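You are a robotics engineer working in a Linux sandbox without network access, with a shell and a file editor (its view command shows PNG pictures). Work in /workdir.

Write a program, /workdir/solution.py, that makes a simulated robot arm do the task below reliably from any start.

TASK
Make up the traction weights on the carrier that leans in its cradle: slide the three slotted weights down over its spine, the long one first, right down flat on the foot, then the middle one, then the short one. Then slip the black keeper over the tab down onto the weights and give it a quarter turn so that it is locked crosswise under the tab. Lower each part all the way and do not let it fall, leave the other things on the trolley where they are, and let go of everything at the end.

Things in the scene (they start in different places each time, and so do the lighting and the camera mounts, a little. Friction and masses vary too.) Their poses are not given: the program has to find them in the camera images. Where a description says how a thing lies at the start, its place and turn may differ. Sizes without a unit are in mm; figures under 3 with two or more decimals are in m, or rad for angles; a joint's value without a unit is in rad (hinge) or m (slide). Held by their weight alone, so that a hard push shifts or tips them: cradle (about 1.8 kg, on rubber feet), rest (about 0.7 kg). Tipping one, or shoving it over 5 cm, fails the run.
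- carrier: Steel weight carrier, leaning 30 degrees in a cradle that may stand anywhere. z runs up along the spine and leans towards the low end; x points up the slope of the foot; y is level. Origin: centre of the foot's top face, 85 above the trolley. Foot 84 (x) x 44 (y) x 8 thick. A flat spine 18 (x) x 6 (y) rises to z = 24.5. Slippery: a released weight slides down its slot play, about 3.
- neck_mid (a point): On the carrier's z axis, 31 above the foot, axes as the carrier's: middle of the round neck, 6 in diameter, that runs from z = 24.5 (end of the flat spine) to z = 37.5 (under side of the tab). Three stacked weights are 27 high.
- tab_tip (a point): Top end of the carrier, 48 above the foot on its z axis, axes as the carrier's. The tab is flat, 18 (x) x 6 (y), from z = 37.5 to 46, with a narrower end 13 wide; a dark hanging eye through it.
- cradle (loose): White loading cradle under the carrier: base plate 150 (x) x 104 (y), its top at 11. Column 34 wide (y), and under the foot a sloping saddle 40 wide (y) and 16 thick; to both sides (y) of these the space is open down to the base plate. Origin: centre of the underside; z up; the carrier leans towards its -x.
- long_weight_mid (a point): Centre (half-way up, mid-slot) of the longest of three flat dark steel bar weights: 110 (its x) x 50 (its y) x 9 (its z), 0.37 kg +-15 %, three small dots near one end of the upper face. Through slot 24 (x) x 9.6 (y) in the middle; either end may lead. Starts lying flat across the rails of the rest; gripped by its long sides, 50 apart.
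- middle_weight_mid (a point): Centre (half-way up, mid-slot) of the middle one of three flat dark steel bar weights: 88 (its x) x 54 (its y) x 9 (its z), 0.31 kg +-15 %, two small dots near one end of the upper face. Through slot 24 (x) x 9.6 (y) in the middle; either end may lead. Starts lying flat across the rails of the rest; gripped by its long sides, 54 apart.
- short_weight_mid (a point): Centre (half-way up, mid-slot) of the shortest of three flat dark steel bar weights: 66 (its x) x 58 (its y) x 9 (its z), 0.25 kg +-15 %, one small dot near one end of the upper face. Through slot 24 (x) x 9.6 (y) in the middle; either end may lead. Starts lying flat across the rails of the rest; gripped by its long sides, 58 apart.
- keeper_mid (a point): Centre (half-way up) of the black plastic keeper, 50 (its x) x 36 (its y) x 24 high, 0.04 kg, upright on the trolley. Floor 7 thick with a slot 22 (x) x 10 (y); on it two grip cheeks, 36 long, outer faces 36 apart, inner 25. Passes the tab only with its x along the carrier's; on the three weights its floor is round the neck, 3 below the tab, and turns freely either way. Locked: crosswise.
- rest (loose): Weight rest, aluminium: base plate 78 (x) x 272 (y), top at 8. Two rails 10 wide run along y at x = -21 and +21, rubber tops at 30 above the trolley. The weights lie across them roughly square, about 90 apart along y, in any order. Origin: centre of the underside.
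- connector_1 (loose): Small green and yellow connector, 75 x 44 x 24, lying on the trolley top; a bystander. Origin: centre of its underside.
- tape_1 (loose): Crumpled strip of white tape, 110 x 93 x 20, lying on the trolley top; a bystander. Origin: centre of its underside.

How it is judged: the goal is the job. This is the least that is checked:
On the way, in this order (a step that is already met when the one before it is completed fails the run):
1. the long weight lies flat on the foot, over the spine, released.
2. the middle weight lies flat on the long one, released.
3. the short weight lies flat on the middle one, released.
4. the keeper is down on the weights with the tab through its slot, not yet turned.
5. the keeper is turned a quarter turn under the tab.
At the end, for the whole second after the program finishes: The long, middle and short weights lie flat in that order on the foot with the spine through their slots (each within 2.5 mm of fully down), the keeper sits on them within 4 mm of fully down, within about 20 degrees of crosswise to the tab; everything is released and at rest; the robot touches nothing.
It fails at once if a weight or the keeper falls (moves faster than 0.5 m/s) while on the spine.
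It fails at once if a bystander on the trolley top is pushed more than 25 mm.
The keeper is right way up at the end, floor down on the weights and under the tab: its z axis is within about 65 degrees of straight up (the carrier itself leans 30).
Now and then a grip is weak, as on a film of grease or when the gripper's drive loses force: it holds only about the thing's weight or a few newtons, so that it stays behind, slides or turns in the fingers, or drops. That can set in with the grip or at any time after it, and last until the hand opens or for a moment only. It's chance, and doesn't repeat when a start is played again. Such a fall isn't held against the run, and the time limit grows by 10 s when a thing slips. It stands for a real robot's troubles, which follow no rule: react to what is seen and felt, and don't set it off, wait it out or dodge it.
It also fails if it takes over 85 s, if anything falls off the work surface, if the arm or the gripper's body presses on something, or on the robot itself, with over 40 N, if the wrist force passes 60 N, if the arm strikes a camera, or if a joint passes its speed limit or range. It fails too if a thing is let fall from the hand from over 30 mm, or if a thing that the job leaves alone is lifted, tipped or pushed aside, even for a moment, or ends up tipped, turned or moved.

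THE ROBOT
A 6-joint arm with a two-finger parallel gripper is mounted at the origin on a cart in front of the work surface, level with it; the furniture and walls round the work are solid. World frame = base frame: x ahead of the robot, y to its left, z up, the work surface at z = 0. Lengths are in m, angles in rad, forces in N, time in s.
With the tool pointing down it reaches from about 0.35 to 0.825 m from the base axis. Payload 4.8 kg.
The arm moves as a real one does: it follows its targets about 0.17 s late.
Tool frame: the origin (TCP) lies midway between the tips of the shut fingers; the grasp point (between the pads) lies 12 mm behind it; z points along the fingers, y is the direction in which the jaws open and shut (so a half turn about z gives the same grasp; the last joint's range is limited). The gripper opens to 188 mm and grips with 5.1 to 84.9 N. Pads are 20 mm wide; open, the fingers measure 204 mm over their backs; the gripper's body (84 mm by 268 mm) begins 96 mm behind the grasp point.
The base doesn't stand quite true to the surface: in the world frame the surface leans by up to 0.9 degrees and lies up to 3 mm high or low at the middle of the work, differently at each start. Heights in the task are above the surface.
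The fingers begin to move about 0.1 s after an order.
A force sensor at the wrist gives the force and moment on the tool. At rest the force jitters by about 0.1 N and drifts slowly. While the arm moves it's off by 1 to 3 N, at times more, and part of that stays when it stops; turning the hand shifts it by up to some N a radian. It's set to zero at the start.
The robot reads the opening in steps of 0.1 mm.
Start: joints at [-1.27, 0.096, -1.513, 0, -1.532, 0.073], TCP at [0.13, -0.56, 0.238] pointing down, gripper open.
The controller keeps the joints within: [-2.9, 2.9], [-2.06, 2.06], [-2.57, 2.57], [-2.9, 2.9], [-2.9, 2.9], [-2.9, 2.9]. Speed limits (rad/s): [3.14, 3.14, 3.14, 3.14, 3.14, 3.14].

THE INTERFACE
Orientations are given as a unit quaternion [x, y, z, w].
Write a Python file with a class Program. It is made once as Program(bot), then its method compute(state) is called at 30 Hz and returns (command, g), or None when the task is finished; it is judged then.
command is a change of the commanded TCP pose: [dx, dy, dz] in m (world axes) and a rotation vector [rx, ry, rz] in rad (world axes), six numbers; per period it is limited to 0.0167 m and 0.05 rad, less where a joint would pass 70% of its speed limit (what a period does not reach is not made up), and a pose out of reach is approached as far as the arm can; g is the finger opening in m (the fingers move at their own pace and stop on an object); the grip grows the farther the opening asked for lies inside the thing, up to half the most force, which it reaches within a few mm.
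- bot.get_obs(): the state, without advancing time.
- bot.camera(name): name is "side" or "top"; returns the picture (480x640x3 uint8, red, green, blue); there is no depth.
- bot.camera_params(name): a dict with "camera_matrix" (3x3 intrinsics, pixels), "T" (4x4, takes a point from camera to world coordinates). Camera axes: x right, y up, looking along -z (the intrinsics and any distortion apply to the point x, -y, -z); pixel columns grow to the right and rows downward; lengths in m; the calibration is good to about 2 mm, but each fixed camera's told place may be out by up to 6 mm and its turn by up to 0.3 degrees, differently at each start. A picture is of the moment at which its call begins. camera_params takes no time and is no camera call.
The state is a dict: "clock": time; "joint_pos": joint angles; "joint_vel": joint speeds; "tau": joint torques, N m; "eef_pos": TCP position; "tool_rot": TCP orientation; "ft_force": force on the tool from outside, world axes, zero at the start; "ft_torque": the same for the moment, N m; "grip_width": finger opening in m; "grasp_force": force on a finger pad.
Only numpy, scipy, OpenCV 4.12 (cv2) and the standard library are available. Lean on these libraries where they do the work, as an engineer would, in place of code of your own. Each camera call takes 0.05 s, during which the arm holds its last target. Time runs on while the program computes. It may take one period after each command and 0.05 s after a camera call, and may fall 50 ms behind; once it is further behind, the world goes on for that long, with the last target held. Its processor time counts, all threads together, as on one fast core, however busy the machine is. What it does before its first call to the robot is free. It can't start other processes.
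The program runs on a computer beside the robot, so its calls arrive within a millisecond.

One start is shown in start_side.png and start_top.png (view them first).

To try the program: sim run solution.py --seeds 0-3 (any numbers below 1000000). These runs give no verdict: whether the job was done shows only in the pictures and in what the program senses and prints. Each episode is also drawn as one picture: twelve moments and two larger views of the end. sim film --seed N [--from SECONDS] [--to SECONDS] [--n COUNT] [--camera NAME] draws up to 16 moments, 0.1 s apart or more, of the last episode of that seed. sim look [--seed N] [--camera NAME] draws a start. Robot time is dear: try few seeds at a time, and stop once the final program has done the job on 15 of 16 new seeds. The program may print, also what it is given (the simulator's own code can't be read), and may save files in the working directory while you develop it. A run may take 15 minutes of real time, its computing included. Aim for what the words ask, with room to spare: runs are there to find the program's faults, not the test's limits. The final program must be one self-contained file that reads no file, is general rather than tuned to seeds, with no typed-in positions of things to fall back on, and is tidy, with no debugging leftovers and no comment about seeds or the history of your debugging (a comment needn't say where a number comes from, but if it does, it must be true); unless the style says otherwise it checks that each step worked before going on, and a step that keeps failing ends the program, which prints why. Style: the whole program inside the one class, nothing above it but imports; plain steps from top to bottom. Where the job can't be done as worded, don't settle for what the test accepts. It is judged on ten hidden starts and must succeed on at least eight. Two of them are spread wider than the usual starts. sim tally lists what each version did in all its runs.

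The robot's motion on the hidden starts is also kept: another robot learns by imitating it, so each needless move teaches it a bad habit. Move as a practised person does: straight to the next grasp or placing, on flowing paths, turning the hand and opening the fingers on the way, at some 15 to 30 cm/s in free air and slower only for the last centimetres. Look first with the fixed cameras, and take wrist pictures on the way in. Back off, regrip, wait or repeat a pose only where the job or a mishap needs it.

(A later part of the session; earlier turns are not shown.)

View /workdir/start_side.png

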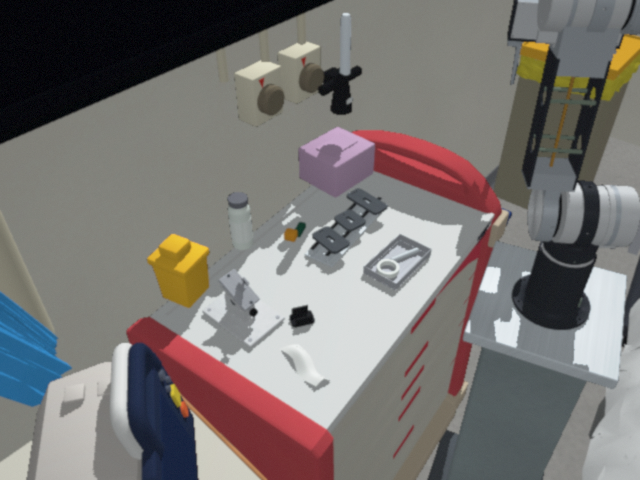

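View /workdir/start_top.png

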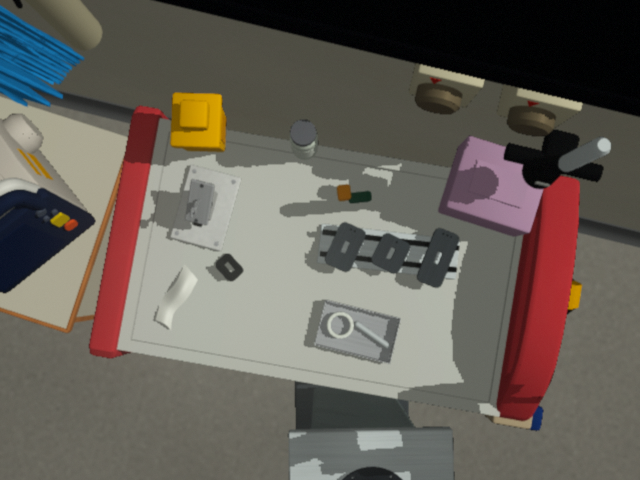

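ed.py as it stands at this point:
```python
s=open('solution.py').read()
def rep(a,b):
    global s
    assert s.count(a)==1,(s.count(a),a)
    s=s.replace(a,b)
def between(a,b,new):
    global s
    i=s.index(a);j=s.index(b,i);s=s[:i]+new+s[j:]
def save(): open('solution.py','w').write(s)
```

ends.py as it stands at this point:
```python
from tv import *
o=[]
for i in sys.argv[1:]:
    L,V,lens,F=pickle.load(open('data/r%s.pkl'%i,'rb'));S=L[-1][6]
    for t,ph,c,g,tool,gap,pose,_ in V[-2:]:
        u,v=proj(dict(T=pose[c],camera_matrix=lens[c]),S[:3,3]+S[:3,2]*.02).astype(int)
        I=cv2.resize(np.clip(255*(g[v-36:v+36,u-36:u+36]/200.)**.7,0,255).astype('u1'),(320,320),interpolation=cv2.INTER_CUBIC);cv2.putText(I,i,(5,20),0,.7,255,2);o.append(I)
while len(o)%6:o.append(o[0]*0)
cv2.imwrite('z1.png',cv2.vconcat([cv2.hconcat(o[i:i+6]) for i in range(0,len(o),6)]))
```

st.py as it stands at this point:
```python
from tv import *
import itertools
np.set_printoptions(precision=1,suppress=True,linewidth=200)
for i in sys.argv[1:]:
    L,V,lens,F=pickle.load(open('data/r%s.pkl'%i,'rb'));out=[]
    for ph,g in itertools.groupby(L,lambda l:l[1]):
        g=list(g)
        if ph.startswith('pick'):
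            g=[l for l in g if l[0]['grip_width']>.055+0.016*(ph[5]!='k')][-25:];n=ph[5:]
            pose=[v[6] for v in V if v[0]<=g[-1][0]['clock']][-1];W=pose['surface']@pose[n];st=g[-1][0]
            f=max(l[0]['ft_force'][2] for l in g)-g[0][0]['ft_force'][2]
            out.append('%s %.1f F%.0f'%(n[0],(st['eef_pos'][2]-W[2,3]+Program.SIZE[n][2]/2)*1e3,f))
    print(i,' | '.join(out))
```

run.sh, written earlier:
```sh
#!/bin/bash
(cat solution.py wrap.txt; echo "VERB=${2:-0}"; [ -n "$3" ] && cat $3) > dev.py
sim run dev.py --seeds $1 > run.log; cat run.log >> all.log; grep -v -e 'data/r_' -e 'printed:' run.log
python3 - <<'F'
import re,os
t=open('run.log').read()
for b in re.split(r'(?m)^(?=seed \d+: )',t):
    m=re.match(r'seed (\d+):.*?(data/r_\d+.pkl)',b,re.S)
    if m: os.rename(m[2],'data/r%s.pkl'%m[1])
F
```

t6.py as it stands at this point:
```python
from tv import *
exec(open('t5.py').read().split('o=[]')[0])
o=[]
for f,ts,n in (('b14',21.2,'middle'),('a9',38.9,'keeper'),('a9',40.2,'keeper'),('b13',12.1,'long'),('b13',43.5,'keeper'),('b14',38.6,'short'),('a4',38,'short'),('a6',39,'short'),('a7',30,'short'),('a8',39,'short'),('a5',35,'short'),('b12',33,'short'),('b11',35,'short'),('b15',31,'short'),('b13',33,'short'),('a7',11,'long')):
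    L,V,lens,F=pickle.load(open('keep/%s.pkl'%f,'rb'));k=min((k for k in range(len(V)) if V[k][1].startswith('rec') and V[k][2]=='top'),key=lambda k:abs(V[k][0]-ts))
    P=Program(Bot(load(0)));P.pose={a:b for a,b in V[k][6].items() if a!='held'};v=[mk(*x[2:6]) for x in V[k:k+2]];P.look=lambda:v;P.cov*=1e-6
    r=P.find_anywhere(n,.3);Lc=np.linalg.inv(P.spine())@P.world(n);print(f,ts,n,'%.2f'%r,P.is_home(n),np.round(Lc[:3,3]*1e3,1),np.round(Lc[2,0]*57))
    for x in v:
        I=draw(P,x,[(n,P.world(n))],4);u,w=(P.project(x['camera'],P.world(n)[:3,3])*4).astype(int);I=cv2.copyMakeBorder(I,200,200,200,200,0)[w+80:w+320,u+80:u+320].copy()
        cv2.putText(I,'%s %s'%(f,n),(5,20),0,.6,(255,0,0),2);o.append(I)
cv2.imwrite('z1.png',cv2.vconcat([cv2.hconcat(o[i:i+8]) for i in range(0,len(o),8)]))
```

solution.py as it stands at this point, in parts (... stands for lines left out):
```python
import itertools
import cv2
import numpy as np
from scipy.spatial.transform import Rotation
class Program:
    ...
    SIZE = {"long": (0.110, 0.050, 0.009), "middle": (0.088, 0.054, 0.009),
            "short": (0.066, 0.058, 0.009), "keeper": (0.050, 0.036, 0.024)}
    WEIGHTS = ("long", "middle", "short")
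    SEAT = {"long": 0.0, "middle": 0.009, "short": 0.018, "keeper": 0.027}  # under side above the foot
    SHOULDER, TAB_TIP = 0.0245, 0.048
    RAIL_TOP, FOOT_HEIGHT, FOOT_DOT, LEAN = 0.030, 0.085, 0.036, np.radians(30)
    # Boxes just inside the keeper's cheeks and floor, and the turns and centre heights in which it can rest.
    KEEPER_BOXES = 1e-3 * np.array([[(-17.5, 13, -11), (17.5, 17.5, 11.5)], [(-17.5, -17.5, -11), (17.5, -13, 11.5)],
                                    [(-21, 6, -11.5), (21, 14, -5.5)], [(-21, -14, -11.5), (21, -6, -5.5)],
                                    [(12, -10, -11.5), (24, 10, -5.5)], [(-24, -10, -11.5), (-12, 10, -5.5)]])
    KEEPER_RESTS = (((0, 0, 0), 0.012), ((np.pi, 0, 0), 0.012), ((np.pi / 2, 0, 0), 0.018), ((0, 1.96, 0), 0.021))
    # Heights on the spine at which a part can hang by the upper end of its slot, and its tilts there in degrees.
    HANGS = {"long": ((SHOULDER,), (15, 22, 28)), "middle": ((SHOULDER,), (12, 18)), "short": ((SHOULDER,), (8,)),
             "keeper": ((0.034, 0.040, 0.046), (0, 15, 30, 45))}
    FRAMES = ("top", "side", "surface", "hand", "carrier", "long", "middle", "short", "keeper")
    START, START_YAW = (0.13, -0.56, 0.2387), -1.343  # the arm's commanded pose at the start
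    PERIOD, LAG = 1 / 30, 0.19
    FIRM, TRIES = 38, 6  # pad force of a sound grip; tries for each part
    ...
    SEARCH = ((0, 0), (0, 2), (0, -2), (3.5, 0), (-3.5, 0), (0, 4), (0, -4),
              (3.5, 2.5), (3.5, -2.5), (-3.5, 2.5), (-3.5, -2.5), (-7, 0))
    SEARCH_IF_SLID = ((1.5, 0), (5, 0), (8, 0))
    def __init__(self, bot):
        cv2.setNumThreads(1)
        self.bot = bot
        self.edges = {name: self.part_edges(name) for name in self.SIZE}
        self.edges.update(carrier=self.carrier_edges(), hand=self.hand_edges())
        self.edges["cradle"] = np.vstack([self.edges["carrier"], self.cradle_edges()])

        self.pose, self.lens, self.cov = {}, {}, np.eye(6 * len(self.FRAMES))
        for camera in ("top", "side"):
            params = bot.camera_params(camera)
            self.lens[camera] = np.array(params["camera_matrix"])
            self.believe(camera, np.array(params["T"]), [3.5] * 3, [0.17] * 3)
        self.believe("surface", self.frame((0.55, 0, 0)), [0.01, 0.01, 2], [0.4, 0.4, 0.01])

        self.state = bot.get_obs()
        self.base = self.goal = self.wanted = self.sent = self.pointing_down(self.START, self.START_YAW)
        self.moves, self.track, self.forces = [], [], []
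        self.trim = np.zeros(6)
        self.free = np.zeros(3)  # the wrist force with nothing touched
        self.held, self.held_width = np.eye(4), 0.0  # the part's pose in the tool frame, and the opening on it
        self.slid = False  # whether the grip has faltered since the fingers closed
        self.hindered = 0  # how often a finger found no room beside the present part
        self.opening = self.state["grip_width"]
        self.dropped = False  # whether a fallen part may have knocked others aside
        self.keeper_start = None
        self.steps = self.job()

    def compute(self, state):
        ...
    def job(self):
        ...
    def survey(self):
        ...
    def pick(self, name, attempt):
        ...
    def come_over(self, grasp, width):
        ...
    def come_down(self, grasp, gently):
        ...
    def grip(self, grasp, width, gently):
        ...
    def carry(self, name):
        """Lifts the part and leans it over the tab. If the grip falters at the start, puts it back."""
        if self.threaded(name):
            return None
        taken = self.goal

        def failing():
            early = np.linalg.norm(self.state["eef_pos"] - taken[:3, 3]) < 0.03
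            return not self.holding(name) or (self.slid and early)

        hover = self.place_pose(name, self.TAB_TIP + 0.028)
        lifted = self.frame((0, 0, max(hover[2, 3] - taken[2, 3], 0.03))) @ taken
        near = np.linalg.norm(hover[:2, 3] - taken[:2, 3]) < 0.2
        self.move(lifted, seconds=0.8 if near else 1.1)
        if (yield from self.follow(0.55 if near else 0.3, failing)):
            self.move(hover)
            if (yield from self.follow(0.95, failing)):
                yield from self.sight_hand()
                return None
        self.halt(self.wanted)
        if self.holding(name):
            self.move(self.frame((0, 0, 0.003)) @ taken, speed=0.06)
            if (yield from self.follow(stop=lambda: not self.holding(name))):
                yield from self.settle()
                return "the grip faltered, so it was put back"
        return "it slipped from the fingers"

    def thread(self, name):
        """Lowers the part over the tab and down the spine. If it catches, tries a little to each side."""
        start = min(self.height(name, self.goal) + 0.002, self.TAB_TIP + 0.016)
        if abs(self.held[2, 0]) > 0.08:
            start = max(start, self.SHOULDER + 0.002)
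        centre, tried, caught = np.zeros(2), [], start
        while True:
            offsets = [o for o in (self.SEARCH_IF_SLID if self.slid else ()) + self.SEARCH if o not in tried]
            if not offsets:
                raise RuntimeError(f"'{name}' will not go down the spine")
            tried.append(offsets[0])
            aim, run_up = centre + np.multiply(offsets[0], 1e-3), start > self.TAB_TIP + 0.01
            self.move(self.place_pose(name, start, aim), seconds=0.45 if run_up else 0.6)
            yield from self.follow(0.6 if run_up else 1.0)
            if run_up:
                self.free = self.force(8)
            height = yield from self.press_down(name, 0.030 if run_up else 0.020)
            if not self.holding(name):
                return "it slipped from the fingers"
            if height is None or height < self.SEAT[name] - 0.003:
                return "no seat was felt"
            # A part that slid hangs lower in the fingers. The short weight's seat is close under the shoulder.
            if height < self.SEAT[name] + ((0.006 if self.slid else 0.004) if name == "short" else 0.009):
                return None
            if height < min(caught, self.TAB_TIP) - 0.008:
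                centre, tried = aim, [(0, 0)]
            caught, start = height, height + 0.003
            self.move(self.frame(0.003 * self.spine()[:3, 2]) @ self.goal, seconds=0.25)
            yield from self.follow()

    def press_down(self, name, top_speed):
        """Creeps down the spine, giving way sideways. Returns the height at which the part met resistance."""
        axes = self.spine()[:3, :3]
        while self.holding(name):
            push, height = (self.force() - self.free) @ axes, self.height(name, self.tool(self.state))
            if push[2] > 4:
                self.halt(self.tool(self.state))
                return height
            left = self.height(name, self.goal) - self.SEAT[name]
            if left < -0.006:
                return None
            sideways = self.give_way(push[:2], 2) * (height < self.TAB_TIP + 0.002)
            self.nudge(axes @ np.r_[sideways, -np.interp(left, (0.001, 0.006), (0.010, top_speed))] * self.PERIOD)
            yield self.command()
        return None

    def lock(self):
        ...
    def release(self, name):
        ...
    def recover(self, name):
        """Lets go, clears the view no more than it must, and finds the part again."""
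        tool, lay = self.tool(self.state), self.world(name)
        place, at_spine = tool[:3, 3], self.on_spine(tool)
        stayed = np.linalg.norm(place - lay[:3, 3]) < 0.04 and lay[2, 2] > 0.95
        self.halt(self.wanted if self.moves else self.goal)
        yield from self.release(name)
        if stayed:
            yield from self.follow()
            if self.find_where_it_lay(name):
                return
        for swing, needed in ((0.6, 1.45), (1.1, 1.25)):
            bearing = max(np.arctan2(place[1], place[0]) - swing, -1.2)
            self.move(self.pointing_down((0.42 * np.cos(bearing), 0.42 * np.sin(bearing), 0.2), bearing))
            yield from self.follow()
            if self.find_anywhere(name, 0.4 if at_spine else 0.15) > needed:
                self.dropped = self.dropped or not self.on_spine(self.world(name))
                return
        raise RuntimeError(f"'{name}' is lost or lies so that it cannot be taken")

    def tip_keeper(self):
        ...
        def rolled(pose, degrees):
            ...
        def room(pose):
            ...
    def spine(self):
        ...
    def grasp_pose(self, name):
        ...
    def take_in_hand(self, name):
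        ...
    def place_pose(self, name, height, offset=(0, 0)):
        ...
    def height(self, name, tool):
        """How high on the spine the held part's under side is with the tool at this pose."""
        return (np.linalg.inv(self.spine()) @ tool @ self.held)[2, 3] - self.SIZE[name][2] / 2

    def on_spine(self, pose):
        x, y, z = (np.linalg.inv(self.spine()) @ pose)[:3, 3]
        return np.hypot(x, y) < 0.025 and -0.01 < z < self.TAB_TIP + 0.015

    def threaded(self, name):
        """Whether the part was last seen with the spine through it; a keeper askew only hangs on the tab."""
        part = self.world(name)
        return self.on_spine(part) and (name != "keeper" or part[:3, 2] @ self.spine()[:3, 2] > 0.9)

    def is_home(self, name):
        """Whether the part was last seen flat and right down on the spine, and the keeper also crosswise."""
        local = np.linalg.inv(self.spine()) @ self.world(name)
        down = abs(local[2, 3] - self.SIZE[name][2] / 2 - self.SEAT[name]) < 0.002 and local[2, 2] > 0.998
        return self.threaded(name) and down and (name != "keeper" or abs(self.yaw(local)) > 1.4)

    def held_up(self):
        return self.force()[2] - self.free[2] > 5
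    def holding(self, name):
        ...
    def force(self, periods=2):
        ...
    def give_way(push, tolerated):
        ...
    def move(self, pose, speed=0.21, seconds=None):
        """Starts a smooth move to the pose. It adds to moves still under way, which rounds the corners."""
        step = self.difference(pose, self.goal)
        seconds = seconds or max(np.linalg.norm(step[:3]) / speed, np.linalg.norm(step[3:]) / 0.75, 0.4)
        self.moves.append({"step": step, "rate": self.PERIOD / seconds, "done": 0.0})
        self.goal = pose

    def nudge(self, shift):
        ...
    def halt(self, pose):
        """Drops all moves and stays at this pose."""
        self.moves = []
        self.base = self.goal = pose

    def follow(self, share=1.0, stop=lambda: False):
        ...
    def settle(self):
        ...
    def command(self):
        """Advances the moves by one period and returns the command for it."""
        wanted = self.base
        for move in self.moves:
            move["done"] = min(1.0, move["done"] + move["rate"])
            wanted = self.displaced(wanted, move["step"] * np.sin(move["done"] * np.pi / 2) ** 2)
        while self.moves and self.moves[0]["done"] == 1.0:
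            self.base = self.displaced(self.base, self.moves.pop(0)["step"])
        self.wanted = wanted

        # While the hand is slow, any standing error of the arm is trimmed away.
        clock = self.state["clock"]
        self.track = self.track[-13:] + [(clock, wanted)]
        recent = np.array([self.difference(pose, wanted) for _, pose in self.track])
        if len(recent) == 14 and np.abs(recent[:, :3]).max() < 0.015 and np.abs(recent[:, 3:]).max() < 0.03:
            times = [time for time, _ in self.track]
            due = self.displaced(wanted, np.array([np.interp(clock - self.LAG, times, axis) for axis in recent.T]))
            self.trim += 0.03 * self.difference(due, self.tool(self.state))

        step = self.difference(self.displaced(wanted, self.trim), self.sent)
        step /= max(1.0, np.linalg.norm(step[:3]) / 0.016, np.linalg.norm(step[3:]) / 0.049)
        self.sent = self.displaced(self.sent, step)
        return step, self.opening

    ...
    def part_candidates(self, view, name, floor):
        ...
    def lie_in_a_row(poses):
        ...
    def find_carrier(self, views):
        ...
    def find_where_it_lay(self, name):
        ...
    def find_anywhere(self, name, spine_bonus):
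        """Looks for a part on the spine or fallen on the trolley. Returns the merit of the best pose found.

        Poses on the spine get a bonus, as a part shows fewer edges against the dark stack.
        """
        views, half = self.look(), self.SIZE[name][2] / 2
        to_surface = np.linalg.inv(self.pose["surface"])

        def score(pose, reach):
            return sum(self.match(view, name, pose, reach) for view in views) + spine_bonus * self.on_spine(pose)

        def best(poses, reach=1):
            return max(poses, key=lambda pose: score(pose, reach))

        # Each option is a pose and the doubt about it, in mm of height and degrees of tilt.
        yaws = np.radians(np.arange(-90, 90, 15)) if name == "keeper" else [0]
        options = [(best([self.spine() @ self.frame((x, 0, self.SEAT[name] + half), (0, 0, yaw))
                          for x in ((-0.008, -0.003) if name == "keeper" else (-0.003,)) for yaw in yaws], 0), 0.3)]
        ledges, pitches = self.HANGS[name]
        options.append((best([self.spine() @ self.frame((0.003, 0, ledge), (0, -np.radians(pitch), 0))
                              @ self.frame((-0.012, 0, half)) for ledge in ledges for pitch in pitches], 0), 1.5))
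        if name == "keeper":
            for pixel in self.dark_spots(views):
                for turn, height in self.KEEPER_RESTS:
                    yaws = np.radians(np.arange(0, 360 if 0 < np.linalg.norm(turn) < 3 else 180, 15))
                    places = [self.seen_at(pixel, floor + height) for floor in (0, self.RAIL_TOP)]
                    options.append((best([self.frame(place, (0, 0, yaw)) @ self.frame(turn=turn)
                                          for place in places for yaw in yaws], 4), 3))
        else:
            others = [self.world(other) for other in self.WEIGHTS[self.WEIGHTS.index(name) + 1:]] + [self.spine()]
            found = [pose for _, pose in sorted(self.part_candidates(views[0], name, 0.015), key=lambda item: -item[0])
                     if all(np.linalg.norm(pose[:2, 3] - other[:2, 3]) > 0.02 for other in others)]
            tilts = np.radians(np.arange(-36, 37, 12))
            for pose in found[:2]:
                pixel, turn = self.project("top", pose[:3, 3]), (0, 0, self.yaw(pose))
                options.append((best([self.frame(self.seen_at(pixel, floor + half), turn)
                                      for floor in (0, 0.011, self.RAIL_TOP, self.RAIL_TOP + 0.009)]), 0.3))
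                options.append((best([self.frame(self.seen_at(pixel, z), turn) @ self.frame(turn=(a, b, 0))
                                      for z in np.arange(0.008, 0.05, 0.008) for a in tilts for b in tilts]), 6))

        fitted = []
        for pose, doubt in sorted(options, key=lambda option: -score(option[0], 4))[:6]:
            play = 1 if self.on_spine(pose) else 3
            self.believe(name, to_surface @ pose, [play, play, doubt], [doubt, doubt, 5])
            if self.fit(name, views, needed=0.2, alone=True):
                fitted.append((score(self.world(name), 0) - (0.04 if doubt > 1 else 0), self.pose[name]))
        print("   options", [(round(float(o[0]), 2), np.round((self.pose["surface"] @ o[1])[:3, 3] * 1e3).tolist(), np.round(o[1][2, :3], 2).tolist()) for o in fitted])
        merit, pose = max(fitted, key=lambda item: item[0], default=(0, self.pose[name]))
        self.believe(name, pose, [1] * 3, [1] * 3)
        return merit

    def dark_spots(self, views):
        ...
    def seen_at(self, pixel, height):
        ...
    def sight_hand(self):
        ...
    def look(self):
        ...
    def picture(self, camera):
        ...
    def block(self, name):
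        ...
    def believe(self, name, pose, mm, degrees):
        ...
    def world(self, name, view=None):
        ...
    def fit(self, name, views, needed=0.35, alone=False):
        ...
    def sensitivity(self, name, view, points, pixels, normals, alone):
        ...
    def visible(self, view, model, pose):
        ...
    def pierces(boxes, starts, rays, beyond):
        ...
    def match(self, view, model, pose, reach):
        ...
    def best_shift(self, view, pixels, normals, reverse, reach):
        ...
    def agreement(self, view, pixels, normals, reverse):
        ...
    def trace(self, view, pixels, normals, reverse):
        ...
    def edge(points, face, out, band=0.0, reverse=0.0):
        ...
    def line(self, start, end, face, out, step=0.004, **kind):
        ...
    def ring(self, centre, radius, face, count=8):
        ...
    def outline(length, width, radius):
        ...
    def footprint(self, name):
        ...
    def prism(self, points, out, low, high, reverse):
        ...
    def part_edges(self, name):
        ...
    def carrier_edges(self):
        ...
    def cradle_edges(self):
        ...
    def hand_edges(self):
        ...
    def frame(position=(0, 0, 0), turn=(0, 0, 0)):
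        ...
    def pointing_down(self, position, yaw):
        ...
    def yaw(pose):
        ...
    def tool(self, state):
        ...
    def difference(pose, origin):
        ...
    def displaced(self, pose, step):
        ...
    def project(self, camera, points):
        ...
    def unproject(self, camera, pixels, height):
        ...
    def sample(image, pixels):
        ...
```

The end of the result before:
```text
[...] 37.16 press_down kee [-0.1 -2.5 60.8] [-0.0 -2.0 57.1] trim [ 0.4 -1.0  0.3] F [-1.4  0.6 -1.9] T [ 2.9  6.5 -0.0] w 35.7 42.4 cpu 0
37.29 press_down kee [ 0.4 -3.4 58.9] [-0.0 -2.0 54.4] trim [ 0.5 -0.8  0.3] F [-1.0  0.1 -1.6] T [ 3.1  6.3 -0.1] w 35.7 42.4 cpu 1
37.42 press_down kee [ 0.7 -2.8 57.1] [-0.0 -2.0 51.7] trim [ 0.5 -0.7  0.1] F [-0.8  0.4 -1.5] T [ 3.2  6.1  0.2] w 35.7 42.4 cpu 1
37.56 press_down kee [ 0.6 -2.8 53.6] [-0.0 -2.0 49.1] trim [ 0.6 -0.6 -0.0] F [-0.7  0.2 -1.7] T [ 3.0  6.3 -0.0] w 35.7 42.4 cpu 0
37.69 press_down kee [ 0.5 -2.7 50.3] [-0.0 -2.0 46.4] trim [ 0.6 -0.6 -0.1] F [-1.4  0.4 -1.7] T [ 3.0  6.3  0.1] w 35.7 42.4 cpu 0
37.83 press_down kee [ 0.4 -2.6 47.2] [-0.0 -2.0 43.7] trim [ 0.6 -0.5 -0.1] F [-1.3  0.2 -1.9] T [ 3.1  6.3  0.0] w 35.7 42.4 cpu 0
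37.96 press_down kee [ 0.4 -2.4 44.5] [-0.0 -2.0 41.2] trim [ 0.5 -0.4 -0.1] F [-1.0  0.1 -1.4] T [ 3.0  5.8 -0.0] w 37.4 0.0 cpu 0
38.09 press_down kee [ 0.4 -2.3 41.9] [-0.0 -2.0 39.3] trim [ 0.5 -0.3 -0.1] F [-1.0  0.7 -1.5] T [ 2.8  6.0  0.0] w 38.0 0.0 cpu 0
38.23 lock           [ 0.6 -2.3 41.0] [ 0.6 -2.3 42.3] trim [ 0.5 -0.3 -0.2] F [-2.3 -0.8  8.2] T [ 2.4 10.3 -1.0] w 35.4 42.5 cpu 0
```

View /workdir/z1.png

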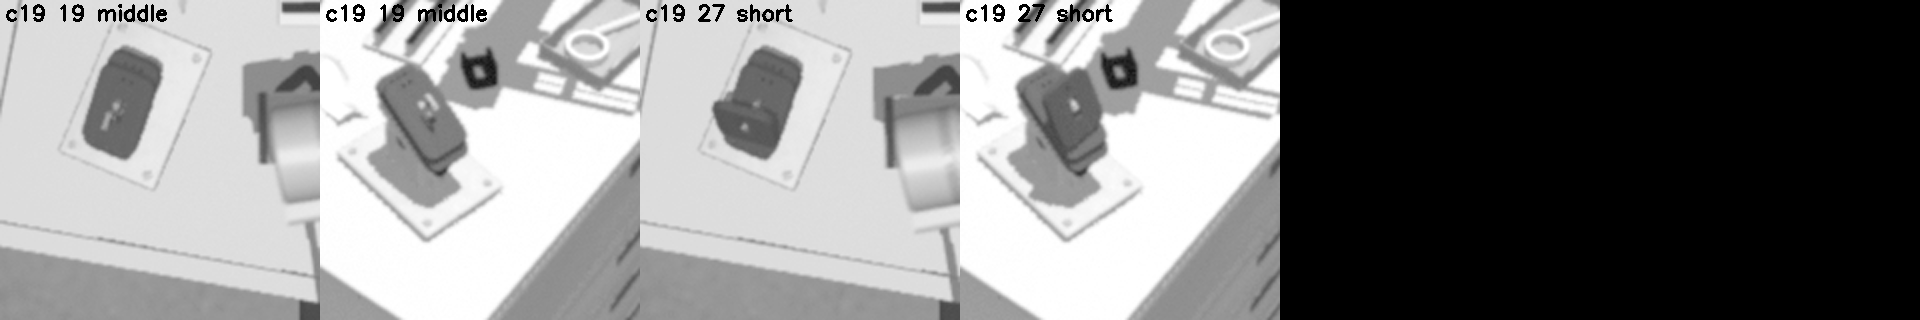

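```bash
cd /workdir; python3 - <<'E'
from ed import *
between('    def thread(','    def press_down(','''    def thread(self, name):
        """Lowers the part over the tab and down the spine. If it catches, tries a little to each side."""
        run_up = self.TAB_TIP + 0.016  # the arm wobbles as it sets off and runs true by the time it meets the tab
        start = min(self.height(name, self.goal) + 0.002, run_up)
        if abs(self.held[2, 0]) > 0.08:
            start = max(start, self.SHOULDER + 0.002)
        centre, tried, catches_below = np.zeros(2), [], 0
        while True:
            offsets = [o for o in (self.SEARCH_IF_SLID if self.slid else ()) + self.SEARCH if o not in tried]
            if not offsets:
                raise RuntimeError(f"'{name}' will not go over the tab")
            tried.append(offsets[0])
            aim = centre + np.multiply(offsets[0], 1e-3)
            self.move(self.place_pose(name, start, aim), seconds=0.45)
            yield from self.follow(0.6 if start == run_up else 1.0)
            if start == run_up:
                self.free = self.force(8)
            height = yield from self.press_down(name, 0.030 if start == run_up else 0.020)
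            if not self.holding(name):
                return "it slipped from the fingers"
            if height is None or height < self.SEAT[name] - 0.003:
                return "no seat was felt"
            # A part that slid hangs lower in the fingers. The short weight's seat is close under the shoulder.
            if height < self.SEAT[name] + ((0.006 if self.slid else 0.004) if name == "short" else 0.009):
                return None

            if height > self.TAB_TIP - 0.004:
                back = self.TAB_TIP + 0.026 - height
                start = run_up
            elif name == "keeper" or catches_below == 4:
                return "it stopped short of its seat"
            else:
                centre, tried = (centre, tried) if catches_below else (aim, [(0, 0)])
                back, start, catches_below = 0.003, height + 0.003, catches_below + 1
            self.move(self.frame(max(back, 0.003) * self.spine()[:3, 2]) @ self.goal, speed=0.06)
            yield from self.follow()

''')
rep('''        axes = self.spine()[:3, :3]
        while self.holding''','''        axes, self.calm = self.spine()[:3, :3], 0
        while self.holding''')
rep('''        self.goal = pose

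    def nudge''','''        self.goal, self.calm = pose, 0

    def nudge''')
rep('''        self.trim = np.zeros(6)
''','''        self.trim, self.calm = np.zeros(6), 0  # calm: periods since the last move began
''')
rep('''        # While the hand is slow, any standing error of the arm is trimmed away.
        clock = self.state["clock"]
''','''        # While the hand runs slowly and steadily, any standing error of the arm is trimmed away.
        clock, self.calm = self.state["clock"], self.calm + 1
''')
rep("if len(recent) == 14 and","if self.calm > 20 and")
rep("self.trim += 0.03","self.trim += 0.04")
rep('''        lifted = self.frame((0, 0, max(hover[2, 3] - taken[2, 3], 0.03))) @ taken
''','''        lift = 0.04 * self.spine()[:3, 2] if self.on_spine(taken) else (0, 0, hover[2, 3] - taken[2, 3])
        lifted = self.frame(lift) @ taken
''')
between('    def threaded(','    def is_home(','''    def threaded(self, name):
        """Whether the part was last seen with its whole slot below the tab, not merely hooked on it."""
        part = self.world(name)
        local = np.linalg.inv(self.spine()) @ part
        slot_end = local[2, 3] + 0.012 * abs(local[2, 0]) - self.SIZE[name][2] / 2 * local[2, 2]
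        return self.on_spine(part) and slot_end < 0.036

''')
between('    # Heights on the spine at which','    FRAMES =','''    # Tilts in degrees at which a part can hang by the upper end of its slot: on the shoulder, and on the tab.
    HANGS = {"long": (15, 22, 28), "middle": (12, 18), "short": (8,), "keeper": ()}
    HOOKS = (10, 20, 30, 40, 50)
''')
between('        ledges, pitches = self.HANGS','''        if name == "keeper":
            for pixel''','''        for ledges, tilts, doubt in (((self.SHOULDER,), self.HANGS[name], 1.5), ((0.040, 0.046), self.HOOKS, 3)):
            poses = [self.spine() @ self.frame((0.003, 0, ledge), (0, -np.radians(tilt), 0))
                     @ self.frame((-0.012, 0, half)) for ledge in ledges for tilt in tilts]
            options += [(best(poses), doubt)] if poses else []
''')
rep("(1.1, 1.25)","(1.1, 1.4)")
rep("play = 1 if self.on_spine(pose) else 3","play = 1 if self.on_spine(pose) and doubt < 3 else 3")
save()
E
sed -i "s/for f,ts,n in ((/for f,ts,n in (('c19',27,'short'),('c19',28.7,'short'),('c19',19,'middle'),('b14',30.6,'middle'),(/; s/P.find_anywhere(n,.3)/P.find_anywhere(n,.4)/; s/P.is_home(n),/P.is_home(n),P.threaded(n),/" t6.py; python3 t6.py | grep -v options
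```

```text
c19 27 short 1.63 False False [-8.1 -2.7 37.5] 36.0
c19 28.7 short 1.67 False False [-7.  -2.6 37.5] 34.0
c19 19 middle 1.73 True True [-3.  -3.4 13.3] -0.0
b14 30.6 middle 1.69 False False [-6.2 -0.7 37.5] 20.0
b14 21.2 middle 1.77 False True [-8.4  0.6 24.5] 13.0
a9 38.9 keeper 2.01 False False [-9.4  2.3 50. ] 29.0
a9 40.2 keeper 2.02 False False [-8.9  2.3 50.5] 30.0
b13 12.1 long 1.98 True True [-3.7  0.3  4.2] 0.0
b13 43.5 keeper 1.96 False True [-8.8  0.  38.8] 0.0
b14 38.6 short 1.58 True True [-3.  -0.3 22.4] -0.0
a4 38 short 1.54 True True [-2.9 -0.8 22.3] -0.0
a6 39 short 1.59 True True [-2.4 -0.1 22.3] -0.0
a7 30 short 1.63 True True [-4.6  0.  22.3] 0.0
a8 39 short 1.59 True True [-3.8  0.3 22.3] -0.0
a5 35 short 1.52 True True [-4.9 -0.2 22.4] -0.0
b12 33 short 1.66 True True [-2.6  1.7 22.5] 0.0
b11 35 short 1.64 True True [-2.3  1.4 22.3] -0.0
b15 31 short 1.59 True True [-4.5  1.7 22.4] 0.0
b13 33 short 1.48 False True [-8.  -0.2 22.6] 8.0
a7 11 long 1.97 True True [-3.6 -0.9  4.3] 0.0
```

```bash
cd /workdir; ./run.sh 100-107 | cut -c1-200; python3 ends.py $(seq 100 107); python3 st.py $(seq 100 107)
```

View /workdir/z1.png

```text
seed 100: ran (40.55 s, 0.87 s of it while the program computed)
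  peaks (forces smoothed over 0.04 s; joint_speed as a share of its limit): {'wrist_N': 8.36, 'joint_speed': 0.43}
    0.00   fit short top False ([0.34, 0.35], 1.4) 
    4.90    WEAK carry long f 23.7 [ 476. -164.   32.]
    5.63 carry long -> the grip faltered, so it was put back w 49.8 f 8.3
    long: the grip faltered, so it was put back
    13.82 press_down long -> 1.1 xy [ 0.1 -0. ] F [-2.9  0.6  0.3]
    21.62 press_down middle -> 0.8 xy [ 0.1 -0.1] F [-3.   0.9  1.3]
    29.72 press_down short -> 0.9 xy [ 0.  -0.1] F [-2.6  0.8  3. ]
    36.02 press_down keeper -> 0.3 xy [-0. -0.] F [-1.8  0.6  4.7]
seed 101: ran (35.17 s, 0.77 s of it while the program computed)
  peaks (forces smoothed over 0.04 s; joint_speed as a share of its limit): {'wrist_N': 16.65, 'joint_speed': 0.52}
    9.67 press_down long -> 1.4 xy [-1.4 -0.7] F [-3.2 -1.2  3.4]
    16.97 press_down middle -> 0.5 xy [-0.1 -0.9] F [-2.9 -1.1  4.1]
    24.57 press_down short -> 0.8 xy [ 0.2 -0.5] F [-2.7 -1.5  5.3]
    30.63 press_down keeper -> 1.4 xy [0.1 0.1] F [-2.  -0.9  8.3]
seed 102: ran (39.28 s, 0.86 s of it while the program computed)
  peaks (forces smoothed over 0.04 s; joint_speed as a share of its limit): {'wrist_N': 9.74, 'joint_speed': 0.48}
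    10.36 press_down long -> 0.8 xy [0.1 0.2] F [-2.8 -0.7  1.7]
    17.36 press_down middle -> 0.4 xy [0.3 0.4] F [-1.7 -0.7  3.6]
    20.79    WEAK carry short f 31.7 [569.  47.  31.]
    21.52 carry short -> the grip faltered, so it was put back w 57.8 f 8.2
    short: the grip faltered, so it was put back
    28.27 press_down short -> 0.6 xy [0.3 0.4] F [-2.3 -0.7  3.2]
    34.74 press_down keeper -> 0.5 xy [0.1 0.2] F [-1.1 -0.7  4.5]
seed 103: ran (40.05 s, 0.87 s of it while the program computed)
  peaks (forces smoothed over 0.04 s; joint_speed as a share of its limit): {'wrist_N': 11.23, 'joint_speed': 0.5}
    4.87    WEAK carry long f 31.7 [ 405. -144.   28.]
    5.60 carry long -> the grip faltered, so it was put back w 49.8 f 9.0
    long: the grip faltered, so it was put back
    13.38 press_down long -> 0.6 xy [0.4 0.2] F [-3.7  0.3  1.1]
    20.98 press_down middle -> -0.0 xy [-1.  -0.6] F [-4.  -0.1  1.9]
    28.22 press_down short -> -0.3 xy [-0.5 -0.3] F [-3.   0.1  2.1]
    35.52 press_down keeper -> 0.5 xy [0.  0.2] F [-2.3 -1.   4.2]
seed 104: ran (37.14 s, 0.88 s of it while the program computed)
  peaks (forces smoothed over 0.04 s; joint_speed as a share of its limit): {'wrist_N': 8.9, 'joint_speed': 0.43}
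    6.78    WEAK carry long f 35.4 [548. 167. 128.]
    9.91 press_down long -> 4.0 xy [1.7 0.4] F [-3.2 -0.7 -0. ]
    17.61 press_down middle -> 0.3 xy [0.1 0.2] F [-2.8 -0.4  1.5]
    25.71 press_down short -> 0.5 xy [0.2 0.3] F [-2.9 -0.6  3.3]
    32.61 press_down keeper -> -0.2 xy [0.1 0.1] F [-1.8 -0.6  2.7]
seed 105: ran (39.32 s, 0.75 s of it while the program computed)
  peaks (forces smoothed over 0.04 s; joint_speed as a share of its limit): {'wrist_N': 12.81, 'joint_speed': 0.55}
    10.15 press_down long -> -0.7 xy [0.9 0.5] F [-3.  -0.6  2.6]
    18.52 press_down middle -> -0.4 xy [-0.6 -0.4] F [-2.8 -0.3  1.9]
    27.32 press_down short -> -0.5 xy [0. 0.] F [-2.6 -0.5  4.5]
    34.78 press_down keeper -> 0.1 xy [-0.  0.] F [-1.9 -1.   6.2]
seed 106: ran (34.73 s, 0.8 s of it while the program computed)
  peaks (forces smoothed over 0.04 s; joint_speed as a share of its limit): {'wrist_N': 11.38, 'joint_speed': 0.43}
    9.60 press_down long -> 0.8 xy [0.1 0. ] F [-3.8 -0.6  0.4]
    16.43 press_down middle -> 0.2 xy [0.2 0.1] F [-3. -1.  3.]
    23.50 press_down short -> 0.6 xy [0.2 0.1] F [-3.4 -1.   2.8]
    30.20 press_down keeper -> 0.6 xy [0.1 0.2] F [-1.6 -0.9  5.1]
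seed 107: ran (38.33 s, 0.7 s of it while the program computed)
  peaks (forces smoothed over 0.04 s; joint_speed as a share of its limit): {'wrist_N': 12.8, 'joint_speed': 0.43}
    9.67 press_down long -> -0.3 xy [-0.7 -0.4] F [-3.   0.4  1.7]
    18.40 press_down middle -> 0.1 xy [0.2 0.1] F [-3.1  0.5  1.9]
    26.10 press_down short -> -0.0 xy [0.1 0.1] F [-1.9  0.7  1.5]
    33.80 press_down keeper -> 0.5 xy [0.1 0.2] F [-0.9 -0.1  4.5]
seed 100 drawn, picture: /workdir/pics/film_57_100.png
seed 101 drawn, picture: /workdir/pics/film_57_101.png
seed 102 drawn, picture: /workdir/pics/film_57_102.png
seed 103 drawn, picture: /workdir/pics/film_57_103.png
seed 104 drawn, picture: /workdir/pics/film_57_104.png
seed 105 drawn, picture: /workdir/pics/film_57_105.png
seed 106 drawn, picture: /workdir/pics/film_57_106.png
seed 107 drawn, picture: /workdir/pics/film_57_107.png
8 run
100 l 3.2 F2 | l 2.6 F2 | m 2.6 F1 | s 2.4 F0 | k 10.8 F1
101 l 2.5 F2 | m 2.3 F1 | s 2.3 F1 | k 10.8 F1
102 l 2.0 F1 | m 2.4 F2 | s 2.4 F1 | s 2.4 F1 | k 10.8 F1
103 l 2.2 F2 | l 2.5 F1 | m 2.0 F2 | s 2.6 F1 | k 11.0 F2
104 l 2.0 F0 | m 2.2 F1 | s 2.2 F2 | k 10.7 F2
105 l 2.4 F2 | m 2.9 F1 | s 2.5 F1 | k 10.8 F0
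106 l 2.6 F1 | m 2.4 F1 | s 2.2 F2 | k 10.7 F1
107 l 2.3 F0 | m 2.6 F1 | s 2.3 F0 | k 10.9 F0
```

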